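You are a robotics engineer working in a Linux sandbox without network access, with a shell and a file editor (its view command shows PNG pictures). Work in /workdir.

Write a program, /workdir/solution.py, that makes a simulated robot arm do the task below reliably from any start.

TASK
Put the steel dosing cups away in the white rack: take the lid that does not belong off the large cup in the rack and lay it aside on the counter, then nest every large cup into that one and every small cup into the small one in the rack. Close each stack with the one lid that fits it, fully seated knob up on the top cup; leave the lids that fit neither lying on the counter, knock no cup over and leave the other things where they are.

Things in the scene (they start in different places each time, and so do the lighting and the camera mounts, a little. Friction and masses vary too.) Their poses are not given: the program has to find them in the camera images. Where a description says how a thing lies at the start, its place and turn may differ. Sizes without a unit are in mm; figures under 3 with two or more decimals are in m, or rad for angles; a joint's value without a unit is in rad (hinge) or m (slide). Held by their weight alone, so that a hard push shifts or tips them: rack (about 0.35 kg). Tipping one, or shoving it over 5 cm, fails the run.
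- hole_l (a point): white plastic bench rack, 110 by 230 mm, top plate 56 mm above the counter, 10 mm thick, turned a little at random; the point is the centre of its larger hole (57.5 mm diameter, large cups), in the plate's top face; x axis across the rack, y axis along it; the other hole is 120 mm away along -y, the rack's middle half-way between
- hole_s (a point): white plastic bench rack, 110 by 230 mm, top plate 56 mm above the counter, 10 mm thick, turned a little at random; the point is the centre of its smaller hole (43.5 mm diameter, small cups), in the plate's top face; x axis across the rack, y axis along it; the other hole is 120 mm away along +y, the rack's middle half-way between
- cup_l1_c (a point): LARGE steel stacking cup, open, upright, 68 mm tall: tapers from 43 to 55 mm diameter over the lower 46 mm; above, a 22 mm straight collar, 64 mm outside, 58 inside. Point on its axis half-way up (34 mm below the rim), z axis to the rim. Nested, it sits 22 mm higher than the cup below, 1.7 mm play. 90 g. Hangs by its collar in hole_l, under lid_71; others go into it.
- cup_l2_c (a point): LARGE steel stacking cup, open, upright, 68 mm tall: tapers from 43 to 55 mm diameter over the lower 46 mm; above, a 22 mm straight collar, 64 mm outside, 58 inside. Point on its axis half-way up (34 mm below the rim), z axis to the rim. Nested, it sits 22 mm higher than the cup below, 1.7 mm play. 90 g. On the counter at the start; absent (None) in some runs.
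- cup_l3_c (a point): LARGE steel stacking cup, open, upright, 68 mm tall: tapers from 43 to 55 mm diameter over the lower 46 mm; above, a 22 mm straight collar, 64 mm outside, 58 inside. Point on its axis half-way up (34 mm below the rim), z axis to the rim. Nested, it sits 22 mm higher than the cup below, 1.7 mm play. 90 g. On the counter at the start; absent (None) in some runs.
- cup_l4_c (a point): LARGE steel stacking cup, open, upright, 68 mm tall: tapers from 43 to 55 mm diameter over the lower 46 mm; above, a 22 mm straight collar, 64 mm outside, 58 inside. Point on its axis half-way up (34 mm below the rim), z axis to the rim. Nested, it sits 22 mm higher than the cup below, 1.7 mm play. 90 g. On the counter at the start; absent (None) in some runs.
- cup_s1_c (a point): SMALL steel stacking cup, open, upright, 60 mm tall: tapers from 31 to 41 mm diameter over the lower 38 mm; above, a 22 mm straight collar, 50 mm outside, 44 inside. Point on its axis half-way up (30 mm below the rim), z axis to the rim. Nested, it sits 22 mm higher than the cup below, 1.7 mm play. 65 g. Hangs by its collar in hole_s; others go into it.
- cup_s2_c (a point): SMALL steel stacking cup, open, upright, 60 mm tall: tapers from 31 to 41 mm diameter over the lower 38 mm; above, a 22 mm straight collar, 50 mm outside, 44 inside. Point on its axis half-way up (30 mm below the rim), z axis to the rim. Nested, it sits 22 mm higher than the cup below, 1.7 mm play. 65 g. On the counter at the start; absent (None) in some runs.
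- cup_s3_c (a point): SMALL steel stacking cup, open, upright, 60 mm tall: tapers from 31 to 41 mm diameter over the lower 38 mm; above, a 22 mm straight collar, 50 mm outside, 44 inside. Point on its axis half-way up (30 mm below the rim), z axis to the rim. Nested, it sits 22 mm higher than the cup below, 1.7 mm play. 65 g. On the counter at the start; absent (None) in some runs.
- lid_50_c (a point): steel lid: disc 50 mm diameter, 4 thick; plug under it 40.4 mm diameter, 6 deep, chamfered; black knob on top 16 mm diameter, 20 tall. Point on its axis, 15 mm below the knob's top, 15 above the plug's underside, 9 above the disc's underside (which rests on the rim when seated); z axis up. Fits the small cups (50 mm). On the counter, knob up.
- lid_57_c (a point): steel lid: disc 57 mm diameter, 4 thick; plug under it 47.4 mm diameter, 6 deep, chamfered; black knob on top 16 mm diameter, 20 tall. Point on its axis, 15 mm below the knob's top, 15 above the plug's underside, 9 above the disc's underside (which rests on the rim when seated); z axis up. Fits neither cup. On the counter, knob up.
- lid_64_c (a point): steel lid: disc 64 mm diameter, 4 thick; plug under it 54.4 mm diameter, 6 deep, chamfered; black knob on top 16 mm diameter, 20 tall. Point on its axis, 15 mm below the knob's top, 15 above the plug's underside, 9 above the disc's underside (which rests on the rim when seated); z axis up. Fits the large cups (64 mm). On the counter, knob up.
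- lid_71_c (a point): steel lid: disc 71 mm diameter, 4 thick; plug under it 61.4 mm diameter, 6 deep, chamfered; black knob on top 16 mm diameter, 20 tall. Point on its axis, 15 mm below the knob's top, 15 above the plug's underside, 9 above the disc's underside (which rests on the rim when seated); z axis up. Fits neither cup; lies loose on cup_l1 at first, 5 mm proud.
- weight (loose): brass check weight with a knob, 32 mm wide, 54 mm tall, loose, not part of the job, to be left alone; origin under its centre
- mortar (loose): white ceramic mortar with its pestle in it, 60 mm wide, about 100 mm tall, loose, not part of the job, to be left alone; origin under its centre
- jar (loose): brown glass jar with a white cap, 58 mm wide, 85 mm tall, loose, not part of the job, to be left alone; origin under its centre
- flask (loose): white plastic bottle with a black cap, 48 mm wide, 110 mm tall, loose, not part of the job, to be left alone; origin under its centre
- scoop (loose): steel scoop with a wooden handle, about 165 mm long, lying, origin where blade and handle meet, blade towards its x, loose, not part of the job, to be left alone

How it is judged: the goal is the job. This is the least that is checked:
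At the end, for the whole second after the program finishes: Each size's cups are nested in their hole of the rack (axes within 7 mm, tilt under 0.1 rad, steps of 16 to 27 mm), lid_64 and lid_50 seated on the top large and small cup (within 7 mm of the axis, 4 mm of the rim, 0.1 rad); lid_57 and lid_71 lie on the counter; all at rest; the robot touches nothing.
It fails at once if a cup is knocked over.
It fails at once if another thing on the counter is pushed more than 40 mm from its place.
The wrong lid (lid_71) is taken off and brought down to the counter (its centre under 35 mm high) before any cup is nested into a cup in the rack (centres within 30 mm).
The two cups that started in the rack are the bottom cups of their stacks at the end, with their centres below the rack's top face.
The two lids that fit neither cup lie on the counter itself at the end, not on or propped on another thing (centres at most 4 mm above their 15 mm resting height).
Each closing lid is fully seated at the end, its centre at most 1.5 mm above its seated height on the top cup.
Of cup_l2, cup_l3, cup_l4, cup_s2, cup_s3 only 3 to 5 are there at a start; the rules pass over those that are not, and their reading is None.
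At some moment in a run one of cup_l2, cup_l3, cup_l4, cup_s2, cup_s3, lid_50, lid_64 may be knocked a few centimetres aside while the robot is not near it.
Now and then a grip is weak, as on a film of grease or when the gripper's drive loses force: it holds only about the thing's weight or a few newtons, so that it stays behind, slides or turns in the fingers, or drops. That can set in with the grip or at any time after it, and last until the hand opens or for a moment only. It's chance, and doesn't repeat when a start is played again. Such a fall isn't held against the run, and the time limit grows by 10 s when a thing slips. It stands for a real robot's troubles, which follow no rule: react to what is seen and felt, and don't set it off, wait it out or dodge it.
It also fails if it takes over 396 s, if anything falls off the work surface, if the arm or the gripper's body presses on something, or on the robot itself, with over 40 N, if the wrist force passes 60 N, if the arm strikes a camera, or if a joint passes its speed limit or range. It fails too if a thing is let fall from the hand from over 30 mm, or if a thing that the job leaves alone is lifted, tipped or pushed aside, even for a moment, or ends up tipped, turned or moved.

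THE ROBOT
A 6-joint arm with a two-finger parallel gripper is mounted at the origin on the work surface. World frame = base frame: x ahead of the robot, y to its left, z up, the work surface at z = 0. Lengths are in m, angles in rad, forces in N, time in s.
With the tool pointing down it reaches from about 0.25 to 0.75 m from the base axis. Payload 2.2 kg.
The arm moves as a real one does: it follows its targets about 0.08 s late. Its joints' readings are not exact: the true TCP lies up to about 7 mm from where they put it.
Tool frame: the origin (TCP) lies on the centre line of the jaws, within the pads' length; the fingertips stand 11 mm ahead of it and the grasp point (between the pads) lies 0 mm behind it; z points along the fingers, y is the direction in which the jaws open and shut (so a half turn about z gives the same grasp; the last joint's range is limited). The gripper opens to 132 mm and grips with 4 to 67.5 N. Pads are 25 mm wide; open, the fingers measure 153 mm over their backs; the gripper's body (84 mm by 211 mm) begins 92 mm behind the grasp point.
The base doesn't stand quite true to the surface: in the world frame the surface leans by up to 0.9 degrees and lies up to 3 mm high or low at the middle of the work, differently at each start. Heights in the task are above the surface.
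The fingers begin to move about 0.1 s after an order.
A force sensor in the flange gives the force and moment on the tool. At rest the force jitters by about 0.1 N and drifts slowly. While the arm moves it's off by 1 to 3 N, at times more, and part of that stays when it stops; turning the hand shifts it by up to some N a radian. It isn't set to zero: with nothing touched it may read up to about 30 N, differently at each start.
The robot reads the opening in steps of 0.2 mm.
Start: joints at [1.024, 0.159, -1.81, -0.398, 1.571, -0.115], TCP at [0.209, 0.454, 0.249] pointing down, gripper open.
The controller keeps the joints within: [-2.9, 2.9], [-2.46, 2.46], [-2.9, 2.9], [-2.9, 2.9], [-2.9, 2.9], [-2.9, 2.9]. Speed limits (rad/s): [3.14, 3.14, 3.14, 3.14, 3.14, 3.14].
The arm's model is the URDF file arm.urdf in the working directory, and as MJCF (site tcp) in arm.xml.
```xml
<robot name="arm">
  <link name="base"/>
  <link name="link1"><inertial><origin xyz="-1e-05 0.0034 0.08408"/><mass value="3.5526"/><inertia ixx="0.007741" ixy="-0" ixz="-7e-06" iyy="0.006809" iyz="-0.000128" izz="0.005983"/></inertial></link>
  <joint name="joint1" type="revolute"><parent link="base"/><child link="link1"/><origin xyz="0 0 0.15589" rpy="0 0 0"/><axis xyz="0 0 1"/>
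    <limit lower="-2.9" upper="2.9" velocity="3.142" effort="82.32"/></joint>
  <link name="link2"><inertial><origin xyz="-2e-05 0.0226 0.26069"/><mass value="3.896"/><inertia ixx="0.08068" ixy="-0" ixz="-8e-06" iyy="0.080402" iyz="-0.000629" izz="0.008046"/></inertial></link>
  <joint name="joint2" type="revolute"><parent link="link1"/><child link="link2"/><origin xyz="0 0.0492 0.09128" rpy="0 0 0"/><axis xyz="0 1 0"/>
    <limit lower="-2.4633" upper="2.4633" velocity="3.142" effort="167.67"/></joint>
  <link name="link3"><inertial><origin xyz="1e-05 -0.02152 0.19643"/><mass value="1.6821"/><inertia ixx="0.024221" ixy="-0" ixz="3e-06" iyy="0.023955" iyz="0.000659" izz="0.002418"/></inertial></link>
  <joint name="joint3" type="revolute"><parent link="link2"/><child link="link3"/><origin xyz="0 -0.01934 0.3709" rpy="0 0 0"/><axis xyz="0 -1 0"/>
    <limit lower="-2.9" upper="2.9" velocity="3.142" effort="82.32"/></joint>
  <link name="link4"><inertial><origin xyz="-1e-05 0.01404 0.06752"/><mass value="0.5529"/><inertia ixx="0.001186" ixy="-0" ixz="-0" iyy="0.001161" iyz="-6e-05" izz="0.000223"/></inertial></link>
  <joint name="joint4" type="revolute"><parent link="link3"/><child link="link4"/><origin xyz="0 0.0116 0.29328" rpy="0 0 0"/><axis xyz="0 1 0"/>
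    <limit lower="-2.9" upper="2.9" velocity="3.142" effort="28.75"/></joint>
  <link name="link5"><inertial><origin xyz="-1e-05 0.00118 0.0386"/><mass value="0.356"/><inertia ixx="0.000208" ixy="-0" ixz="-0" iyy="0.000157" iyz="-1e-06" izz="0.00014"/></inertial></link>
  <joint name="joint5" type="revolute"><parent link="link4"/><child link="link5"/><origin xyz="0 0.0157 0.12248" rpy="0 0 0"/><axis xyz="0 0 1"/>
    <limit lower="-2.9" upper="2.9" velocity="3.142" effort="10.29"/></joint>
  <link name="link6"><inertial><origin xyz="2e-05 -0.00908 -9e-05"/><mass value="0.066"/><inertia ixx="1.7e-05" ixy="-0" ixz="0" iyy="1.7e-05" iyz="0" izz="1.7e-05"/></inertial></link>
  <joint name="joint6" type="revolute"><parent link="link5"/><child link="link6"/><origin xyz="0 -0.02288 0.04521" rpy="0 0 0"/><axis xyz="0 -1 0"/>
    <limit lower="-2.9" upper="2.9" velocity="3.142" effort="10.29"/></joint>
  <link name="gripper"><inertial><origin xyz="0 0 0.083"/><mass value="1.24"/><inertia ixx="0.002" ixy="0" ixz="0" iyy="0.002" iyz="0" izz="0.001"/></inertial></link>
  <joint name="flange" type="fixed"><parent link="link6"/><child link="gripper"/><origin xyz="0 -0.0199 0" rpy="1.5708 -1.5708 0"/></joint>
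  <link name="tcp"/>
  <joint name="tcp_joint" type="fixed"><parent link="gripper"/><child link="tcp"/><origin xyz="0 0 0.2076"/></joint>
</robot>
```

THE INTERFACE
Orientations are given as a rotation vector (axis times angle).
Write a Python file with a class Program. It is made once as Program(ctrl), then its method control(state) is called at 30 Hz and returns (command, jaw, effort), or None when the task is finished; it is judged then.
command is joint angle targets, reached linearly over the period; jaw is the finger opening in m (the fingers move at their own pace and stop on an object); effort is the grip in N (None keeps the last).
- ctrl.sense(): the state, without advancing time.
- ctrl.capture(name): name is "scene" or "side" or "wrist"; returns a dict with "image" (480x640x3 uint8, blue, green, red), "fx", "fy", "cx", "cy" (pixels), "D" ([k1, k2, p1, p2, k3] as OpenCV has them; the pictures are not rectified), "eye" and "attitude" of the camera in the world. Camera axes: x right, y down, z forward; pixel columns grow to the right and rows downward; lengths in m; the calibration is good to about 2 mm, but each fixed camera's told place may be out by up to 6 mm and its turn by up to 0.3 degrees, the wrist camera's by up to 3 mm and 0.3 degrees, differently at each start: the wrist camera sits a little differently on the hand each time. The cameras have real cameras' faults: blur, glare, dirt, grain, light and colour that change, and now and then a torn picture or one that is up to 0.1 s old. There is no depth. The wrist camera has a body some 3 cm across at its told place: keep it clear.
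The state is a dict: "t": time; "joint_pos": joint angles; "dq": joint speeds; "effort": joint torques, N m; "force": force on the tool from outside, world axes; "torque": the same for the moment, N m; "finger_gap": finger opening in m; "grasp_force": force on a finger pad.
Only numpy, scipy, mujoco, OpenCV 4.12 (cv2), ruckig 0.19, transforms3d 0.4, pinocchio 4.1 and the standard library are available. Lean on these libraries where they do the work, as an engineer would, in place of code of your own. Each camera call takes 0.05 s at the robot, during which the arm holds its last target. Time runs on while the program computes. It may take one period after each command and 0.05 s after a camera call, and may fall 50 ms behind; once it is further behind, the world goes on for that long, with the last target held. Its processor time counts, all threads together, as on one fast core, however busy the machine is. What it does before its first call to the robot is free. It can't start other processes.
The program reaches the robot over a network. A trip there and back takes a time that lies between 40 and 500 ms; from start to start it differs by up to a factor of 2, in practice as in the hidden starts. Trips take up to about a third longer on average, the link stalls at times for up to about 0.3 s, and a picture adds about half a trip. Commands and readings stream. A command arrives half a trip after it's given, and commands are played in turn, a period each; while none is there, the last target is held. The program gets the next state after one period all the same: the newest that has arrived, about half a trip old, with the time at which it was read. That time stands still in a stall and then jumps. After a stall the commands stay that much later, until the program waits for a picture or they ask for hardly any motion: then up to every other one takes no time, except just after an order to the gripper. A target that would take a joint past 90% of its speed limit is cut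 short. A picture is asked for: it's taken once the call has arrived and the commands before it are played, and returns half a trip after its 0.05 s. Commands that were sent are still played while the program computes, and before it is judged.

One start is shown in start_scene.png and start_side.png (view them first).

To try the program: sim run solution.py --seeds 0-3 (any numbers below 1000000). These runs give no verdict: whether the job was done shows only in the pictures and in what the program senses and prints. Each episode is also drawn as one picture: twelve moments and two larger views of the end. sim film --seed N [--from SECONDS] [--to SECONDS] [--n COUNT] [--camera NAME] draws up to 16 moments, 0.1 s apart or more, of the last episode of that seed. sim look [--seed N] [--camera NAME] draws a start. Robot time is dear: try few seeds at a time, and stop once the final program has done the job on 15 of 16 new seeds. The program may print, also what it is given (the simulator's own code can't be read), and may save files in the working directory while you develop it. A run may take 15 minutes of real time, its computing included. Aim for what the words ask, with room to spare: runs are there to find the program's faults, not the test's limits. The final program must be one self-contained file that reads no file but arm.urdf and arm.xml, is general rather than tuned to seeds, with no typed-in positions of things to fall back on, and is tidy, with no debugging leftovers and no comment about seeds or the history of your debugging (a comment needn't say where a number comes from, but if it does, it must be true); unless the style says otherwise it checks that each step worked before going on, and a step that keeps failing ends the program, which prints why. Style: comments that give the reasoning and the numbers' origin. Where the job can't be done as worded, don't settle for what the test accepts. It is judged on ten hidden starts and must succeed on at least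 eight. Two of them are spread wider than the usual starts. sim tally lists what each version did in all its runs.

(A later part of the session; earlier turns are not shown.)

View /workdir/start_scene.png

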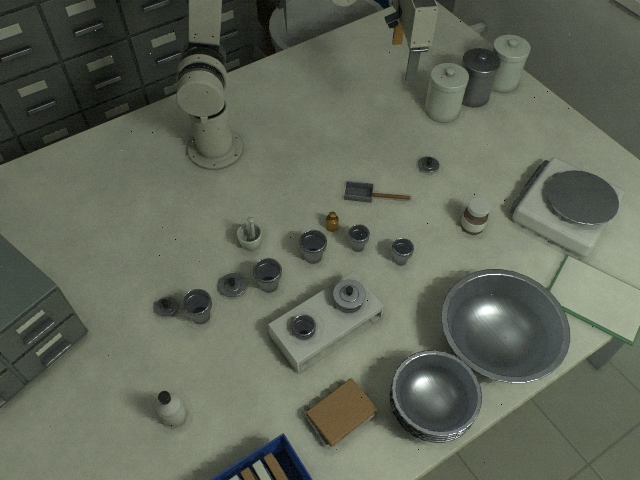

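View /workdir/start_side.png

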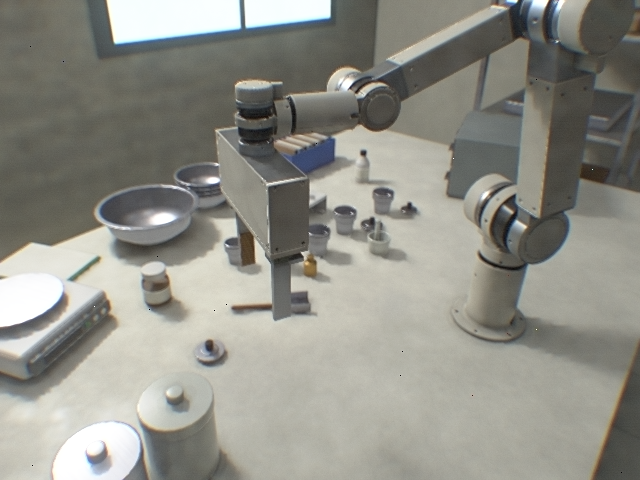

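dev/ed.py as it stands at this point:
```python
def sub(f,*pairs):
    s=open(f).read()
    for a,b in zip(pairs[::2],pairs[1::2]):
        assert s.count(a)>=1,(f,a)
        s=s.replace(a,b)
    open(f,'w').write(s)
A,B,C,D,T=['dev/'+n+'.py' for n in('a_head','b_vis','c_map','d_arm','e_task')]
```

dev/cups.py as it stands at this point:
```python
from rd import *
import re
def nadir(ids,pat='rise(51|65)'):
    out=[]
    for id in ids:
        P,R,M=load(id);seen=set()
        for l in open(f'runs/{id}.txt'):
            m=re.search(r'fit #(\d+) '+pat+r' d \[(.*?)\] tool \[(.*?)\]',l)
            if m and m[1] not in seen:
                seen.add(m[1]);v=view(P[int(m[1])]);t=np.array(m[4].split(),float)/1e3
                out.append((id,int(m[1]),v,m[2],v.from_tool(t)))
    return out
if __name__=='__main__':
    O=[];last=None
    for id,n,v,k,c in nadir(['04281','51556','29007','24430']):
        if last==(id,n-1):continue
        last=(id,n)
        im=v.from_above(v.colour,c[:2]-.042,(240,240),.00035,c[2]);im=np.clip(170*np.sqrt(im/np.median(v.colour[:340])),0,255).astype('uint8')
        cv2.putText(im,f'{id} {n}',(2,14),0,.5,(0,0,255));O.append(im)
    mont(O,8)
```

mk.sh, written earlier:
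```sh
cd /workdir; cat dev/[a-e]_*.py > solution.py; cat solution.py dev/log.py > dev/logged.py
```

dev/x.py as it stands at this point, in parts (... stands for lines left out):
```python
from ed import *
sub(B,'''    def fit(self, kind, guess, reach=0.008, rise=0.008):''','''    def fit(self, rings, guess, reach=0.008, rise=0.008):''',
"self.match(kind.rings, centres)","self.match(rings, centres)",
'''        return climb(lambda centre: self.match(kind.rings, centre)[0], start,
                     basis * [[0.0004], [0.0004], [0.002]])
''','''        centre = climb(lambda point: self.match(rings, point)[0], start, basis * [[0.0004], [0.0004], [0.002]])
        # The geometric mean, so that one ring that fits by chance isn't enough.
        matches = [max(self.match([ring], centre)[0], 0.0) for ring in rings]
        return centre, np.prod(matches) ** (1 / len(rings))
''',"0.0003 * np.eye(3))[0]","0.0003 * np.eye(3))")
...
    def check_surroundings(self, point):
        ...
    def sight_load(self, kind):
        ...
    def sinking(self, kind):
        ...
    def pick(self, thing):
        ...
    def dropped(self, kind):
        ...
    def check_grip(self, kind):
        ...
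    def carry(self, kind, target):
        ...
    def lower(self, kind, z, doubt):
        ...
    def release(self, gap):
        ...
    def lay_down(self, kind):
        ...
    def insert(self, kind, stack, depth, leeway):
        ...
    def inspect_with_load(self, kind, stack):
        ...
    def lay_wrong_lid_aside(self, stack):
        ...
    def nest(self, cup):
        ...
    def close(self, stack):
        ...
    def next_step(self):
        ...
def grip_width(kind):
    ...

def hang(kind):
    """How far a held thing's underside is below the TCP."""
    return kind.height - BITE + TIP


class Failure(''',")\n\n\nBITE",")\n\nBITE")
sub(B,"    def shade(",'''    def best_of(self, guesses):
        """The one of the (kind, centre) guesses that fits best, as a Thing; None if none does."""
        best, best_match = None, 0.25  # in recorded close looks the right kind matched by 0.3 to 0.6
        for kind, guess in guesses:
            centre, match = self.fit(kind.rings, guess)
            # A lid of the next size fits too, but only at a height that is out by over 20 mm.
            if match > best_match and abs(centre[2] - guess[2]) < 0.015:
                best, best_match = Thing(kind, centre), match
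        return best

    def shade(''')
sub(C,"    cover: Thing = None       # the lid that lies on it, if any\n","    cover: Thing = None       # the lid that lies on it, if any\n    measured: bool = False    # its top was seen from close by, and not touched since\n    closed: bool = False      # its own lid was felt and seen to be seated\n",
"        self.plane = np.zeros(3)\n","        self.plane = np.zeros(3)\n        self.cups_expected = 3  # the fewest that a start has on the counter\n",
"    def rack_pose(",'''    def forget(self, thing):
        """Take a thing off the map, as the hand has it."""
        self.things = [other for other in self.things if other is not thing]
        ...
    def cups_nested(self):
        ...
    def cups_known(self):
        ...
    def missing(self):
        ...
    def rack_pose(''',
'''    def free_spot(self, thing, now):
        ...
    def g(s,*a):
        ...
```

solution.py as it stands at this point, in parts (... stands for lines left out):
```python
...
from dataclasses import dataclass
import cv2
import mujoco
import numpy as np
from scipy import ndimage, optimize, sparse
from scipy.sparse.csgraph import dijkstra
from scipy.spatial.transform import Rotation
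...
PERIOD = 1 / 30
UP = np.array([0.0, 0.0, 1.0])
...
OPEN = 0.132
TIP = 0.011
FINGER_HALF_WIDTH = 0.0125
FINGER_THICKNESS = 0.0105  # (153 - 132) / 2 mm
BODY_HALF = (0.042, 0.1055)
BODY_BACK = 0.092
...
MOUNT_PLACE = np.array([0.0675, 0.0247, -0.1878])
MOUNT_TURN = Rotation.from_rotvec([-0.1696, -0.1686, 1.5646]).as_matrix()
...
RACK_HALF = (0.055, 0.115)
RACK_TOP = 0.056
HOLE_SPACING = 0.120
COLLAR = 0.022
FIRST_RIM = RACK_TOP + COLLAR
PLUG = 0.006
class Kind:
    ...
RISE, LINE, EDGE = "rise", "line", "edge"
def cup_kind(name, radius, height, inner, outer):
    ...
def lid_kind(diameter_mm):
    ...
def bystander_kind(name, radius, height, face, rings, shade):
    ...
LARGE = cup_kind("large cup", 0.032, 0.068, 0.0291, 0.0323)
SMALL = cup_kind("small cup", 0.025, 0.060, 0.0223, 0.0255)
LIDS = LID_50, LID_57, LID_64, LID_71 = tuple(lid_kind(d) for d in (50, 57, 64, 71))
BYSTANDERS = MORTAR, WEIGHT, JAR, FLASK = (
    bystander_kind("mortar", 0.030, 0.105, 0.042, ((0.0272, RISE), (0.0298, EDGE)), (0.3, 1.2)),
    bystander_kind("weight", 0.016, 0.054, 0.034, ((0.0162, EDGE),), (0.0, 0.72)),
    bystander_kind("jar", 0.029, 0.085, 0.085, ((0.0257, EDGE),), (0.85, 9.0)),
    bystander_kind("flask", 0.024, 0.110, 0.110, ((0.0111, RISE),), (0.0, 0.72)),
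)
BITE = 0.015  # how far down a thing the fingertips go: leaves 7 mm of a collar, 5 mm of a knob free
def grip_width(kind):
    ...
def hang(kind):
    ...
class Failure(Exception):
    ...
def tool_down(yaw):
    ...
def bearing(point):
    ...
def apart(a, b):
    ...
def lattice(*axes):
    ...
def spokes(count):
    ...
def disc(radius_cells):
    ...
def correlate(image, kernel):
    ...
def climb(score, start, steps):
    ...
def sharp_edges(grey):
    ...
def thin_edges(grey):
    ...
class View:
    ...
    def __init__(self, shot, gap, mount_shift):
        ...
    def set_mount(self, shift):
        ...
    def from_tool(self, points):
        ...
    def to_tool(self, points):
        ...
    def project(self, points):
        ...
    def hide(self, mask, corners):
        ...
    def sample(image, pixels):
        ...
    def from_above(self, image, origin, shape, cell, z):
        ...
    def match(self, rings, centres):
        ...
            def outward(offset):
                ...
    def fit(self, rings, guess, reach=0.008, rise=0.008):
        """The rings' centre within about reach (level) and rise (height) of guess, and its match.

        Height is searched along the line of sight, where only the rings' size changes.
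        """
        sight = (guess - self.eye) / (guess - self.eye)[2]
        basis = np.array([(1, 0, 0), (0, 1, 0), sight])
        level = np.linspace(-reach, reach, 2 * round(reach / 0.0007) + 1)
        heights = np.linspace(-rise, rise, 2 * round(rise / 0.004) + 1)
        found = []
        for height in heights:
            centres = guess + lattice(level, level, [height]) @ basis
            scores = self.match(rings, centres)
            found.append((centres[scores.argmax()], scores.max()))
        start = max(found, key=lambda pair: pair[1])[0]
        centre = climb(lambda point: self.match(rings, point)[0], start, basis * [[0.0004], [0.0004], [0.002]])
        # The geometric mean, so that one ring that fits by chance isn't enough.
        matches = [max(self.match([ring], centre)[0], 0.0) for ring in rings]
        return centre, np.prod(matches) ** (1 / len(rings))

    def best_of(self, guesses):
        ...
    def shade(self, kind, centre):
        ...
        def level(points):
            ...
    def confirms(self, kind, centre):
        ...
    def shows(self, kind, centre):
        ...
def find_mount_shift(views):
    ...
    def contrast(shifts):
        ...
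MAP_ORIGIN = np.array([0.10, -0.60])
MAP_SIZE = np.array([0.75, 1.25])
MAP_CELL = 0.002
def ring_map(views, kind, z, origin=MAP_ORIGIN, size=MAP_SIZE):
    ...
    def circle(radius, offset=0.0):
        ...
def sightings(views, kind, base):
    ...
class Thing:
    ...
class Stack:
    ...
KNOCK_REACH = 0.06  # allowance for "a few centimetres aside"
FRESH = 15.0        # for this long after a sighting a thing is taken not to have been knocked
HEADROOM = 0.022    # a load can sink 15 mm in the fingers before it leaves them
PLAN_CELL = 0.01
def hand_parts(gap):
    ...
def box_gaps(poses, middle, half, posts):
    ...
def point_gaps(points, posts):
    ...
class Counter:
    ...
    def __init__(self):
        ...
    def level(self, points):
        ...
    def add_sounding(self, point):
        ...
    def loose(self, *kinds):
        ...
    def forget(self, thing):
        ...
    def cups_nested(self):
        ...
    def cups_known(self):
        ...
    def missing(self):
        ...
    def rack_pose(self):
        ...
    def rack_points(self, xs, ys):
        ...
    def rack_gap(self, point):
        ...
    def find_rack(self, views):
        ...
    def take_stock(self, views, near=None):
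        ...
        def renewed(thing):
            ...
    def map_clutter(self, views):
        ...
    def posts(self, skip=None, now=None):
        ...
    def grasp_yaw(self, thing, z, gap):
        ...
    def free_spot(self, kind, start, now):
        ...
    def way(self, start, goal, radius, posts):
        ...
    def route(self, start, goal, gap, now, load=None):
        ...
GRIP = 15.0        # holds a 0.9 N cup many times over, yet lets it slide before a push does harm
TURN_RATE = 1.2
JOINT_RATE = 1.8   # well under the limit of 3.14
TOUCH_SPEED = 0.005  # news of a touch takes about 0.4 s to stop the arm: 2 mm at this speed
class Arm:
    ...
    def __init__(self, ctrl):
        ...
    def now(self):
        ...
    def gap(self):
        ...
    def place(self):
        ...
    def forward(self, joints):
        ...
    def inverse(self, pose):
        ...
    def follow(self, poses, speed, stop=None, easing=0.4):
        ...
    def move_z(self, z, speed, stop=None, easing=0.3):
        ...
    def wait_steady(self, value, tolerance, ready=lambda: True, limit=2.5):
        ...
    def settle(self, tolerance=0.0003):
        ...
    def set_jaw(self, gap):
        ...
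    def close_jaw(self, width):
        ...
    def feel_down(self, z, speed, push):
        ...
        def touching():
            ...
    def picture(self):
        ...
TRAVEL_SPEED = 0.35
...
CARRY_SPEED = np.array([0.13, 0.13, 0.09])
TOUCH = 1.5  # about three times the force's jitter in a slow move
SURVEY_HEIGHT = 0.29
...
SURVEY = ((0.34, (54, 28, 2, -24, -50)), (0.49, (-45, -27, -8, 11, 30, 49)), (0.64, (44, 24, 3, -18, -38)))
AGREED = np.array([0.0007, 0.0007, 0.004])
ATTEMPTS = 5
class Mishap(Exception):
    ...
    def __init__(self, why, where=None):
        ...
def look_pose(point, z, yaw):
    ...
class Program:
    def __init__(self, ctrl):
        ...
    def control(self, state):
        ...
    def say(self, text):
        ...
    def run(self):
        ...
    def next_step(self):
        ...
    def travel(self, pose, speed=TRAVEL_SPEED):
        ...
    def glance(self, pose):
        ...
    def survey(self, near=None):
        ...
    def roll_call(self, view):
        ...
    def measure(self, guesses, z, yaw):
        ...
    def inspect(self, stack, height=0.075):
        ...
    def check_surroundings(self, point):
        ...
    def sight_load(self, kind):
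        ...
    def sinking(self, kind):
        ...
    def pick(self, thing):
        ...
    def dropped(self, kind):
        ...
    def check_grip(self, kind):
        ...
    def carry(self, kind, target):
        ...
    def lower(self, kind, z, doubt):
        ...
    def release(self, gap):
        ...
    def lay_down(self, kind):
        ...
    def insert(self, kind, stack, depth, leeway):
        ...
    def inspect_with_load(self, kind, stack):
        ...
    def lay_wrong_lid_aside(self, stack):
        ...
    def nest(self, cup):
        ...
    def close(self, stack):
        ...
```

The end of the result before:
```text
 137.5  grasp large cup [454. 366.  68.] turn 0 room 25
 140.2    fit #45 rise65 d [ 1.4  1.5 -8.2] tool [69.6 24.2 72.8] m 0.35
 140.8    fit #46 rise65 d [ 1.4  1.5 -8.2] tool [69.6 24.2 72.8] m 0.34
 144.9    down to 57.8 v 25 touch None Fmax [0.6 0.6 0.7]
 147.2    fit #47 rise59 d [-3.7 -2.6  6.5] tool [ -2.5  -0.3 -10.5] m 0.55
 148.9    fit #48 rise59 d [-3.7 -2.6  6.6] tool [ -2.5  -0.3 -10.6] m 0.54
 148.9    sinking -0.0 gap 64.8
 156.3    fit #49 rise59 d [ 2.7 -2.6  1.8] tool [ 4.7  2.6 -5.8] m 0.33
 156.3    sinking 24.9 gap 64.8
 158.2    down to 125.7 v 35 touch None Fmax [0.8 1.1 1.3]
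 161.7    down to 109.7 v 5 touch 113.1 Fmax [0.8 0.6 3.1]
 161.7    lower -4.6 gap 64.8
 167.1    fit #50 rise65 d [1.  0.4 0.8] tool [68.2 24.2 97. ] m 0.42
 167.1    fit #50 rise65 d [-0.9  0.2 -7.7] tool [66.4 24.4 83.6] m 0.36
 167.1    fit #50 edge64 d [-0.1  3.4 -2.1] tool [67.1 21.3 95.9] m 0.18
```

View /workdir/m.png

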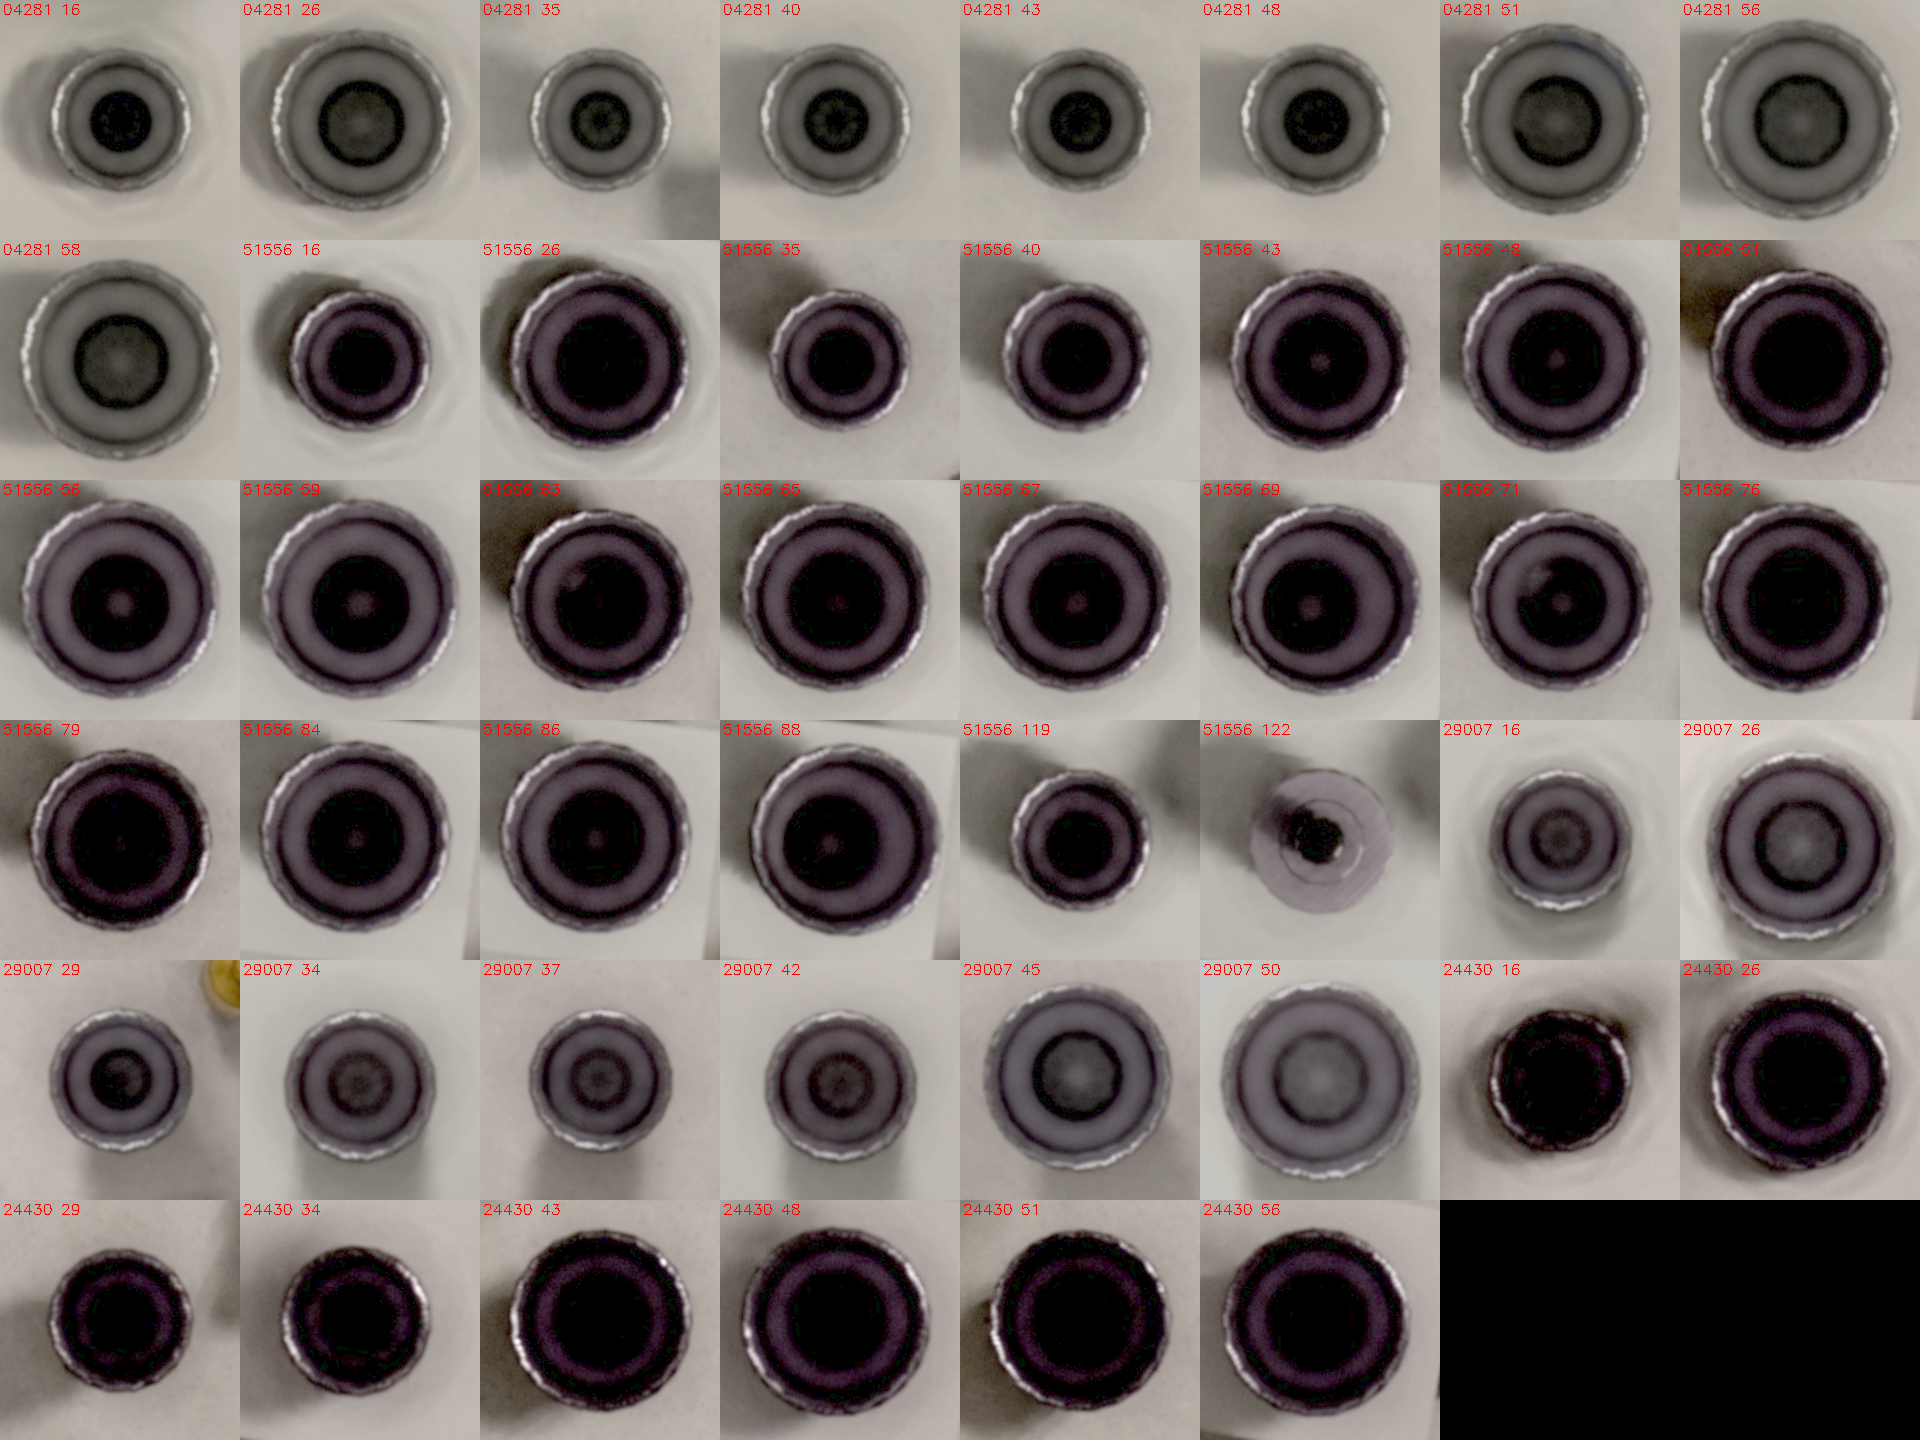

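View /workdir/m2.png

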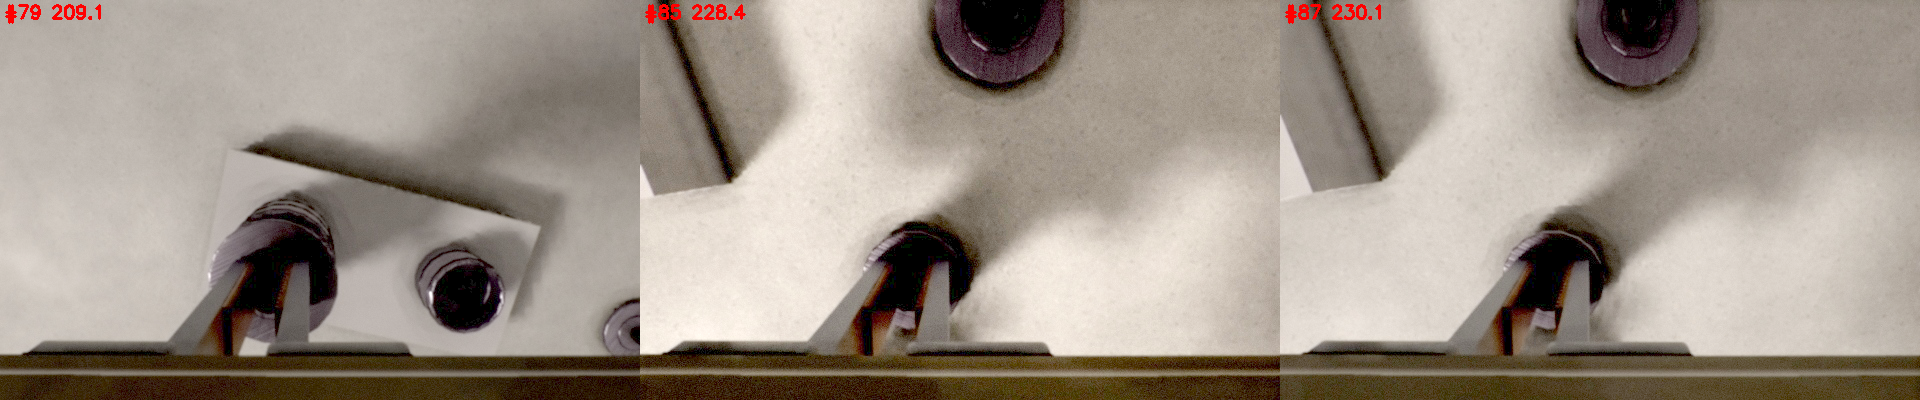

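```bash
cd /workdir; cat > dev/x.py <<'E'
from ed import *
s=open(B).read()
i=s.index("    def best_of(");j=s.index("    def shade(")
s=s[:i]+'''    def fit_cup(self, kind, guess):
        """The centre of a cup's rim, seen from straight above, and the share of its outline found.

        The rings inside a cup change with the light, but the outermost sharp edge is always
        the rim's. The circle through most such edge points gives the line of sight by its
        centre and the distance by its size.
        """
        radius = kind.rings[-1][0]
        out = spokes(120)
        radii = radius + np.arange(-0.012, 0.014, 0.0002)
        pixels = self.project(guess + out[:, None] * radii[:, None])
        slope = abs(ndimage.gaussian_filter1d(self.sample(self.grey, pixels), 1.5, order=1))
        slope *= self.sample(self.clear, pixels) > 0.99
        crest = slope - ndimage.grey_opening(slope, size=(1, 21))  # drops the wide edges of shadows
        edge = (slope == ndimage.maximum_filter1d(slope, 5)) & (crest > 0.3 * np.median(crest.max(1)))
        points = out[:, :2] * radii[::-1][edge[:, ::-1].argmax(1), None]
        terms = np.column_stack([2 * points, np.ones(len(points))])

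        def circle(chosen):
            x, y, rest = np.linalg.lstsq(terms[chosen], (points[chosen] ** 2).sum(1), rcond=None)[0]
            size = np.sqrt(abs(rest + x * x + y * y)) + 1e-9
            return (x, y, 0), size, edge.any(1) & (abs(np.hypot(*(points - (x, y)).T) - size) < 0.0007)

        on_it = max((circle([i, (i + step) % 120, (i + 2 * step) % 120])[2]
                     for i in range(0, 120, 2) for step in (25, 37)), key=np.sum)
        for _ in range(3):
            offset, size, on_it = circle(on_it)
        return self.eye + (guess + offset - self.eye) * radius / size, on_it.mean()

    def best_of(self, guesses):
        """The one of the (kind, centre) guesses that fits, as a Thing; None if none does."""
        found = []
        for kind, guess in guesses:
            if kind.family == "cup":
                centre, share = self.fit_cup(kind, guess)
                rank, good = 0.0, share > 0.55
            else:  # a lid has a cup's outline too, so where a lid fits it goes first
                centre, rank = self.fit_lid(kind, guess)
                good = rank > 0.27
            # The next size of lid, or the next cup in a stack, is out by over 20 mm in height.
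            if good and abs(centre[2] - guess[2]) < 0.011:
                found.append((rank, Thing(kind, centre)))
        return max(found, key=lambda pair: pair[0])[1] if found else None

    def sinking(self, before, kind):
        """How far a load has clearly slid down the fingers since the picture before.

        The camera looks at it aslant, so sinking shifts the pattern of edges along its rim.
        """
        band = kind.radius + np.arange(-0.004, 0.0011, 0.0005)
        rim = (band[:, None, None] * spokes(90)).reshape(-1, 3) + (hang(kind) - kind.face) * UP
        depths = np.arange(0, BITE, 0.0005)
        then = before.project(before.from_tool(rim))[None]
        now = self.project(self.from_tool(rim + depths[:, None, None] * UP))
        shown = (before.sample(before.clear, then) * self.sample(self.clear, now))[..., None]
        a, b = before.sample(before.edges, then) * shown, self.sample(self.edges, now) * shown
        likeness = (a * b).sum((1, 2)) / np.sqrt((a * a).sum((1, 2)) * (b * b).sum((1, 2)) + 1e-9)
        self.dbg = likeness
        return depths[likeness.argmax()] if likeness.max() > max(0.4, likeness[0] + 0.15) else 0.0

'''+s[j:]
open(B,'w').write(s)
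sub(B,'''    def fit(self, rings, guess, reach=0.008, rise=0.008):
        """The rings' centre within about reach (level) and rise (height) of guess, and its match.
''','''    def fit_lid(self, kind, guess):
        """The centre of a lid's top face, within about 8 mm of guess, and its match.
''','''        level = np.linspace(-reach, reach, 2 * round(reach / 0.0007) + 1)
        heights = np.linspace(-rise, rise, 2 * round(rise / 0.004) + 1)
        found = []
        for height in heights:''','''        level = np.linspace(-0.008, 0.008, 23)
        rings, found = kind.rings, []
        for height in np.linspace(-0.008, 0.008, 5):''')
E
python3 dev/x.py; sh dev/mk.sh; cat > dev/y.py <<'E'
from cups import *
ids=['04281','51556','29007','24430']
for id,n,v,k,c in nadir(ids):
    kd=LARGE if k=='65' else SMALL;p,s=v.fit_cup(kd,c);p2,s2=v.fit_cup(kd,c+[.005,-.004,0])
    l=LID_64 if k=='65' else LID_50;q,m=v.fit_lid(l,p+.004*UP);q2,m2=v.fit_lid(l,p-.018*UP)
    print(id,n,k,p*1e3,'%.2f'%s,(p2-p)*1e3,'%.2f lid %.2f %.2f sh %.2f'%(s2,m,m2,v.shade(kd,p)))
for id in ids:
    P,R,M=load(id);ref=None
    for n,p in enumerate(P):
        g=p['gap'];k=LARGE if abs(g-.065)<.001 else SMALL if abs(g-.0503)<.001 else LID_71 if g<.017 else None
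        if k is LID_71 and p['t']>100:k=LID_64 if p['t']<{'51556':320}.get(id,220) else LID_50
        if not k:ref=None;continue
        v=view(p)
        if ref is None:ref=v;t0=p['t'];F0=R[(R[:,0]>t0-2.4)&(R[:,0]<t0-1.6),11].mean();continue
        s=v.sinking(ref,k);print(id,n,k.name,s,'%.2f %.2f@%d far %.2f'%(v.dbg[0],v.dbg.max(),v.dbg.argmax(),v.dbg[8:].max()),'dF %.2f'%(R[(R[:,0]>p['t']-.7)&(R[:,0]<p['t']+.1),11].mean()-F0))
E
python3 dev/y.py
```

```text
04281 16 51 [ 666.8 -135.5   74.7] 0.68 [-0.1 -0.2  0.1] 0.66 lid 0.26 0.25 sh 0.34
04281 17 51 [ 666.8 -135.5   74.3] 0.68 [ 0.1  1.2 -5. ] 0.64 lid 0.26 0.25 sh 0.36
04281 26 65 [661.1 -15.5  76.6] 0.66 [-0.  -0.1 -0.1] 0.62 lid 0.16 0.19 sh 0.42
04281 27 65 [661.1 -15.5  76.4] 0.64 [ 0.  -0.  -0.3] 0.66 lid 0.20 0.20 sh 0.42
04281 35 51 [ 592.9 -271.3   53.7] 0.93 [-0. -0. -0.] 0.96 lid 0.25 0.23 sh 0.40
04281 36 51 [ 592.9 -271.3   53.6] 0.93 [ 0.  -0.  -0.2] 0.90 lid 0.25 0.23 sh 0.39
04281 40 51 [ 668.1 -135.8   96.3] 0.88 [-0.  -0.  -0.1] 0.87 lid 0.26 0.23 sh 0.38
04281 41 51 [ 668.2 -135.8   96.2] 0.88 [-0.1 -0.   0.2] 0.91 lid 0.25 0.24 sh 0.38
04281 43 51 [ 433.4 -124.8   49.7] 0.85 [-0.1 -0.1  1. ] 0.81 lid 0.27 0.20 sh 0.34
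04281 44 51 [ 433.3 -125.1   50.7] 0.78 [ 0.1  0.3 -0.2] 0.82 lid 0.26 0.20 sh 0.34
04281 48 51 [ 667.6 -135.5  112.4] 0.74 [ 0.  -0.8  3.1] 0.76 lid 0.26 0.20 sh 0.33
04281 49 51 [ 667.7 -135.7  111.9] 0.81 [ 0.  -0.4  3. ] 0.72 lid 0.23 0.19 sh 0.36
04281 51 65 [513.  251.5  65.1] 0.88 [ 0.   0.  -0.2] 0.87 lid 0.18 0.17 sh 0.39
04281 52 65 [513.  251.4  65.1] 0.88 [-0.  -0.1  0.3] 0.87 lid 0.17 0.18 sh 0.35
04281 56 65 [661.2 -15.4  97.7] 0.78 [ 0. -0. -0.] 0.77 lid 0.20 0.19 sh 0.45
04281 57 65 [661.2 -15.5  97.7] 0.76 [-0.  -0.1 -0. ] 0.76 lid 0.20 0.20 sh 0.36
04281 58 65 [661.2 -15.5  98. ] 0.78 [ 0.   0.7 -2.9] 0.72 lid 0.22 0.19 sh 0.42
51556 16 51 [642.2 -71.2  72.9] 0.61 [ 0.  -0.  -0.1] 0.62 lid 0.23 0.16 sh 0.23
51556 17 51 [642.1 -71.3  73. ] 0.61 [-0.3 -0.5  1.7] 0.64 lid 0.21 0.20 sh 0.23
51556 26 65 [660.5  47.2  74.8] 0.55 [ 0.  -0.   0.5] 0.54 lid 0.22 0.22 sh 0.24
51556 27 65 [660.6  47.3  74.3] 0.59 [-0.1 -0.1  0.4] 0.55 lid 0.15 0.31 sh 0.21
51556 35 51 [503.9  97.2  50.7] 0.78 [ 0.1  0.1 -0.4] 0.82 lid 0.18 0.22 sh 0.24
51556 36 51 [504.1  97.4  50.3] 0.84 [ 0.  -0.   0.1] 0.81 lid 0.18 0.23 sh 0.24
51556 40 51 [643.2 -70.8  91.4] 0.78 [-0.  -0.1 -0.2] 0.78 lid 0.19 0.24 sh 0.22
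51556 41 51 [643.3 -70.9  91.5] 0.78 [-0.  -0.1 -0.6] 0.82 lid 0.00 0.21 sh 0.22
51556 43 65 [ 501.3 -245.4   59.5] 0.80 [ 0.  -0.2 -0.2] 0.78 lid 0.16 0.21 sh 0.25
51556 44 65 [ 501.2 -245.6   59.2] 0.82 [ 0.  -0.   0.4] 0.79 lid 0.21 0.20 sh 0.29
51556 48 65 [661.9  48.2  94.4] 0.79 [ 0.  -0.   0.2] 0.81 lid 0.15 0.18 sh 0.24
51556 49 65 [662.   48.3  94.5] 0.85 [0.  0.  0.4] 0.85 lid 0.16 0.17 sh 0.24
51556 51 65 [408.5 190.3  60.3] 0.82 [-0.1 -0.1  0.5] 0.79 lid 0.00 0.31 sh 0.22
51556 52 65 [408.5 190.3  60.6] 0.82 [-0. -0.  0.] 0.77 lid 0.18 0.16 sh 0.27
51556 56 65 [658.9  51.   94.9] 0.81 [ 0.  -0.   0.3] 0.81 lid 0.17 0.21 sh 0.28
51556 57 65 [659.   50.9  95.1] 0.80 [-0.  -0.1 -0.1] 0.83 lid 0.18 0.21 sh 0.29
51556 59 65 [653.8  51.8  94.9] 0.87 [0.  0.1 0.2] 0.82 lid 0.16 0.20 sh 0.28
51556 60 65 [653.8  51.7  95. ] 0.82 [-0.  -0.   0.1] 0.84 lid 0.18 0.18 sh 0.29
51556 63 65 [609.3 280.5  64.4] 0.83 [-0.  -0.1  0.2] 0.79 lid 0.19 0.19 sh 0.24
51556 64 65 [609.2 280.4  65.1] 0.79 [ 0.1  0.1 -0.2] 0.81 lid 0.00 0.20 sh 0.28
51556 65 65 [648.1  52.4  95.6] 0.78 [ 0.   0.  -0.2] 0.78 lid 0.16 0.15 sh 0.24
51556 66 65 [648.1  52.5  95.2] 0.80 [0. 0. 0.] 0.82 lid 0.11 0.19 sh 0.31
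51556 67 65 [648.1  52.5  95.4] 0.80 [-0.  -0.1 -0.3] 0.82 lid 0.19 0.22 sh 0.25
51556 68 65 [647.9  52.9  95.2] 0.59 [-0.4 -1.2  3.2] 0.67 lid 0.13 0.19 sh 0.25
51556 69 65 [648.   53.   94.9] 0.58 [-0.1 -0.1  1. ] 0.60 lid 0.12 0.20 sh 0.25
51556 71 65 [609.2 280.4  65. ] 0.78 [ 0.1  0.1 -0.4] 0.77 lid 0.17 0.21 sh 0.28
51556 72 65 [609.2 280.4  65.1] 0.78 [ 0.1  0.1 -0.1] 0.81 lid 0.18 0.18 sh 0.25
51556 76 65 [648.5  52.3 119.9] 0.69 [ 0.4  0.5 -2.4] 0.76 lid 0.20 0.23 sh 0.24
51556 77 65 [648.9  52.8 117.2] 0.69 [-0.3 -0.3  2. ] 0.78 lid 0.13 0.15 sh 0.26
51556 79 65 [ 568.2 -343.3   63.5] 0.82 [ 0.   0.  -0.2] 0.79 lid 0.18 0.32 sh 0.24
51556 80 65 [ 568.3 -343.2   63.5] 0.77 [-0.  -0.1 -0.1] 0.78 lid 0.18 0.19 sh 0.30
51556 84 65 [649.   52.7 142.5] 0.68 [ 0.  -0.  -0.4] 0.81 lid 0.17 0.19 sh 0.28
51556 85 65 [649.   52.7 142.3] 0.69 [ 0.  -0.  -0.2] 0.81 lid 0.16 0.19 sh 0.30
51556 86 65 [649.6  53.3 139.3] 0.66 [-0.5 -0.5  2.7] 0.80 lid 0.19 0.16 sh 0.26
51556 87 65 [648.8  52.5 141.9] 0.66 [ 0.1  0.1 -0.1] 0.77 lid 0.13 0.08 sh 0.25
51556 88 65 [648.8  52.5 142. ] 0.61 [ 0.1  0.1 -0.1] 0.75 lid 0.10 0.08 sh 0.26
51556 119 51 [636.2 -67.   92. ] 0.67 [0.  0.1 0.1] 0.66 lid 0.20 0.23 sh 0.22
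51556 120 51 [636.3 -66.9  92. ] 0.71 [-0.1 -0.2 -1.3] 0.72 lid 0.19 0.19 sh 0.22
51556 122 51 [636.7 -67.6  99. ] 0.60 [0.1 0.3 0.2] 0.57 lid 0.38 0.38 sh 0.47
51556 123 51 [636.7 -67.4 100.2] 0.57 [ 0.2  0.4 -2.3] 0.63 lid 0.38 0.38 sh 0.47
29007 16 51 [ 553.6 -128.    77. ] 0.81 [ 0.  -0.   0.1] 0.79 lid 0.19 0.20 sh 0.36
29007 17 51 [ 553.6 -128.    77.2] 0.82 [ 0.1 -0.  -0.3] 0.78 lid 0.25 0.18 sh 0.36
29007 26 65 [547.7  -7.9  77.2] 0.66 [0.  0.  0.4] 0.66 lid 0.18 0.19 sh 0.36
29007 27 65 [547.7  -7.9  77.4] 0.68 [-0.1  0.  -0.3] 0.68 lid 0.15 0.19 sh 0.45
29007 29 51 [441.6 107.1  57.4] 0.97 [ 0.1  0.  -0.2] 0.97 lid 0.24 0.15 sh 0.33
29007 30 51 [441.6 107.1  57.4] 0.93 [ 0.   0.  -0.2] 0.96 lid 0.25 0.20 sh 0.35
29007 34 51 [ 555.4 -128.1   97.5] 0.96 [-0.1  0.   0.2] 0.97 lid 0.15 0.15 sh 0.34
29007 35 51 [ 555.3 -128.1   97.9] 0.96 [ 0.   0.  -0.1] 0.97 lid 0.20 0.17 sh 0.36
29007 37 51 [ 545.1 -357.1   58.3] 0.89 [-0.1  0.   0.5] 0.88 lid 0.22 0.11 sh 0.34
29007 38 51 [ 545.1 -357.1   58.2] 0.88 [-0.1  0.   0.1] 0.85 lid 0.21 0.10 sh 0.34
29007 42 51 [ 556.1 -128.2  120.1] 0.97 [ 0.   0.  -0.1] 0.98 lid 0.20 0.17 sh 0.33
29007 43 51 [ 556.1 -128.2  120.2] 0.97 [ 0.1 -0.  -0.2] 0.99 lid 0.18 0.14 sh 0.35
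29007 45 65 [454.3 366.6  66.3] 0.82 [ 0.   0.  -0.1] 0.82 lid 0.14 0.20 sh 0.42
29007 46 65 [454.3 366.6  66.3] 0.84 [ 0.   0.  -0.2] 0.84 lid 0.19 0.16 sh 0.45
29007 50 65 [546.6  -7.6  98.4] 0.82 [ 0.   0.  -0.1] 0.83 lid 0.10 0.18 sh 0.46
29007 51 65 [546.5  -7.6  98.1] 0.80 [ 0.1  0.  -0.1] 0.78 lid 0.15 0.21 sh 0.41
24430 16 51 [531.  -85.8  72.7] 0.74 [-0.  -0.  -0.5] 0.71 lid 0.14 0.09 sh 0.18
24430 17 51 [530.9 -85.7  71.9] 0.63 [ 0. -0. -0.] 0.66 lid 0.13 0.12 sh 0.18
24430 26 65 [551.4  32.8  71.2] 0.67 [-0.1  0.1  0.1] 0.67 lid 0.07 0.30 sh 0.20
24430 27 65 [551.4  32.9  70.8] 0.70 [ 0.2 -0.3  1.6] 0.62 lid 0.13 0.31 sh 0.20
24430 29 51 [ 590.9 -232.5   52.2] 0.97 [ 0.  -0.  -0.2] 0.97 lid 0.17 0.16 sh 0.19
24430 30 51 [ 590.9 -232.5   52. ] 0.98 [ 0. -0.  0.] 0.97 lid 0.00 0.09 sh 0.18
24430 34 51 [532.2 -86.   93.5] 0.92 [-0.  -0.  -0.2] 0.89 lid 0.15 0.22 sh 0.18
24430 35 51 [532.2 -86.   93.6] 0.93 [-0.  0.  0.] 0.89 lid 0.18 0.16 sh 0.18
24430 43 65 [419.9 257.5  64. ] 0.84 [ 0.  0. -0.] 0.82 lid 0.13 0.29 sh 0.20
24430 44 65 [419.9 257.6  64.1] 0.82 [ 0.1 -0.1  0.3] 0.82 lid 0.18 0.20 sh 0.22
24430 48 65 [552.6  32.4  96. ] 0.87 [ 0.  -0.1  0. ] 0.72 lid 0.14 0.28 sh 0.21
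24430 49 65 [552.7  32.3  95.6] 0.80 [ 0.  -0.   0.2] 0.74 lid 0.15 0.28 sh 0.21
24430 51 65 [519.7 354.2  65.9] 0.73 [-0.1  0.1 -0. ] 0.80 lid 0.21 0.26 sh 0.18
24430 52 65 [519.6 354.3  65.6] 0.79 [-0.1  0.1  0.1] 0.76 lid 0.21 0.28 sh 0.19
24430 56 65 [553.5  33.  114.4] 0.66 [-0.1  0.1 -0.4] 0.69 lid 0.18 0.30 sh 0.20
24430 57 65 [553.7  32.4 116.4] 0.68 [ 0.1  0.  -0.1] 0.61 lid 0.15 0.30 sh 0.21
04281 22 lid_71 0.0 0.87 0.87@0 far 0.12 dF -1.92
04281 23 lid_71 0.0 0.56 0.56@0 far 0.04 dF -1.60
04281 38 small cup 0.0 0.98 0.98@0 far 0.06 dF -1.85
04281 39 small cup 0.0 0.87 0.87@0 far -0.00 dF -0.82
04281 40 large cup 0.0 0.15 0.20@5 far 0.16 dF -0.73
04281 41 large cup 0.0 0.12 0.20@5 far 0.15 dF -0.46
04281 46 small cup 0.0 0.97 0.97@0 far 0.03 dF -0.81
04281 47 small cup 0.0 0.92 0.92@0 far -0.00 dF -0.84
04281 48 large cup 0.0 -0.08 0.07@28 far 0.07 dF -0.50
04281 49 large cup 0.0 -0.07 0.08@27 far 0.08 dF -0.47
04281 54 large cup 0.0 0.85 0.85@0 far 0.20 dF -1.97
04281 55 large cup 0.0 0.61 0.61@0 far 0.22 dF -0.97
51556 22 lid_71 0.0 0.89 0.89@0 far 0.40 dF -1.65
51556 23 lid_71 0.0 0.62 0.62@0 far 0.14 dF -1.15
51556 38 small cup 0.0 0.96 0.96@0 far 0.19 dF -1.39
51556 39 small cup 0.0 0.70 0.72@1 far 0.10 dF -1.01
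51556 40 large cup 0.0 -0.07 0.11@29 far 0.11 dF -0.53
51556 41 large cup 0.0 -0.04 0.13@29 far 0.13 dF -0.49
51556 46 large cup 0.0 0.97 0.97@0 far 0.16 dF -1.10
51556 47 large cup 0.0 0.74 0.74@0 far 0.05 dF -1.03
51556 54 large cup 0.0 0.97 0.97@0 far 0.08 dF -1.19
51556 55 large cup 0.0 0.70 0.70@1 far 0.04 dF -0.86
51556 56 large cup 0.0 0.55 0.55@0 far 0.01 dF -1.08
51556 57 large cup 0.0 0.55 0.55@0 far 0.03 dF -1.32
51556 58 large cup 0.0 0.53 0.53@0 far 0.07 dF -1.17
51556 59 large cup 0.0 -0.06 0.01@25 far 0.01 dF -1.17
51556 60 large cup 0.0 -0.04 0.01@27 far 0.01 dF -1.18
51556 61 large cup 0.0 -0.07 0.19@27 far 0.19 dF -1.31
51556 62 large cup 0.0 -0.25 0.08@29 far 0.08 dF -1.37
51556 74 large cup 0.0 0.98 0.98@0 far 0.08 dF -1.81
51556 75 large cup 0.0 0.75 0.76@1 far 0.10 dF -1.59
51556 82 large cup 0.0 0.97 0.97@0 far 0.10 dF -1.68
51556 83 large cup 0.0 0.74 0.74@0 far 0.03 dF -1.14
51556 109 lid_64 0.0 0.93 0.93@0 far 0.36 dF -1.26
51556 110 lid_64 0.0 0.11 0.39@11 far 0.39 dF -0.98
51556 117 lid_50 0.0 0.84 0.84@0 far 0.28 dF -0.92
51556 118 lid_50 0.0 0.45 0.45@0 far 0.09 dF -0.62
51556 119 lid_50 0.0 0.27 0.27@0 far 0.07 dF -0.54
51556 120 lid_50 0.0 0.26 0.26@0 far 0.08 dF -0.66
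51556 121 lid_50 0.0 0.27 0.31@3 far 0.25 dF -0.69
29007 22 lid_71 0.0 0.93 0.93@0 far 0.24 dF -1.86
29007 23 lid_71 0.0 0.77 0.77@0 far 0.16 dF -1.20
29007 32 small cup 0.0 0.95 0.95@0 far 0.12 dF -1.22
29007 33 small cup 0.0 0.85 0.85@0 far 0.15 dF -0.69
29007 34 large cup 0.0 0.06 0.07@11 far 0.07 dF -0.27
29007 35 large cup 0.0 0.04 0.05@11 far 0.05 dF -0.42
29007 40 small cup 0.0 0.97 0.97@0 far 0.13 dF -1.15
29007 41 small cup 0.0 0.85 0.85@0 far 0.09 dF -1.10
29007 42 large cup 0.0 0.04 0.10@4 far 0.08 dF 0.61
29007 43 large cup 0.0 0.06 0.11@4 far 0.07 dF 0.46
29007 48 large cup 0.0 0.92 0.92@0 far 0.33 dF -1.50
29007 49 large cup 0.0 0.83 0.83@0 far 0.36 dF -1.13
24430 22 lid_71 0.0 0.90 0.90@0 far 0.49 dF -1.54
24430 23 lid_71 0.0 0.80 0.80@0 far 0.39 dF -1.35
24430 32 small cup 0.0 0.88 0.88@0 far 0.09 dF -1.01
24430 33 small cup 0.0 0.88 0.88@0 far 0.06 dF -0.73
24430 34 large cup 0.0 -0.02 0.06@11 far 0.06 dF -0.13
24430 35 large cup 0.0 -0.01 0.05@11 far 0.05 dF -0.10
24430 46 large cup 0.0 0.94 0.94@0 far 0.23 dF -1.41
24430 47 large cup 0.0 0.49 0.49@0 far 0.32 dF -1.04
24430 54 large cup 0.0 0.96 0.96@0 far 0.12 dF -1.90
24430 55 large cup 0.0 0.55 0.55@0 far 0.20 dF -1.41
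24430 78 lid_64 0.0 0.79 0.79@0 far 0.30 dF -1.30
24430 79 lid_64 0.0 -0.28 0.10@15 far 0.10 dF -1.15
24430 86 lid_50 0.0 0.90 0.90@0 far 0.17 dF 0.96
24430 87 lid_50 0.0 0.71 0.71@0 far 0.07 dF -0.90
24430 88 lid_50 0.0 0.71 0.71@0 far 0.08 dF -1.11
24430 93 lid_50 0.0 0.88 0.88@0 far 0.23 dF 1.11
24430 94 lid_50 0.0 0.75 0.75@0 far 0.15 dF -1.40
24430 95 lid_50 0.0 0.75 0.75@0 far 0.15 dF -1.81
24430 100 lid_50 0.0 0.90 0.90@0 far 0.20 dF 0.86
24430 101 lid_50 0.0 0.75 0.75@0 far 0.14 dF -1.09
24430 102 lid_50 0.0 0.70 0.70@0 far 0.12 dF -0.79
24430 107 lid_50 0.0 0.76 0.76@0 far 0.25 dF 0.87
24430 108 lid_50 0.0 0.61 0.61@0 far 0.18 dF -1.39
24430 109 lid_50 0.0 0.74 0.74@0 far 0.16 dF -1.06
24430 114 lid_50 0.0 0.56 0.56@0 far 0.33 dF 0.93
24430 115 lid_50 0.0 0.44 0.44@0 far 0.22 dF -1.16
24430 116 lid_50 0.0 0.44 0.44@0 far 0.19 dF -0.89
```

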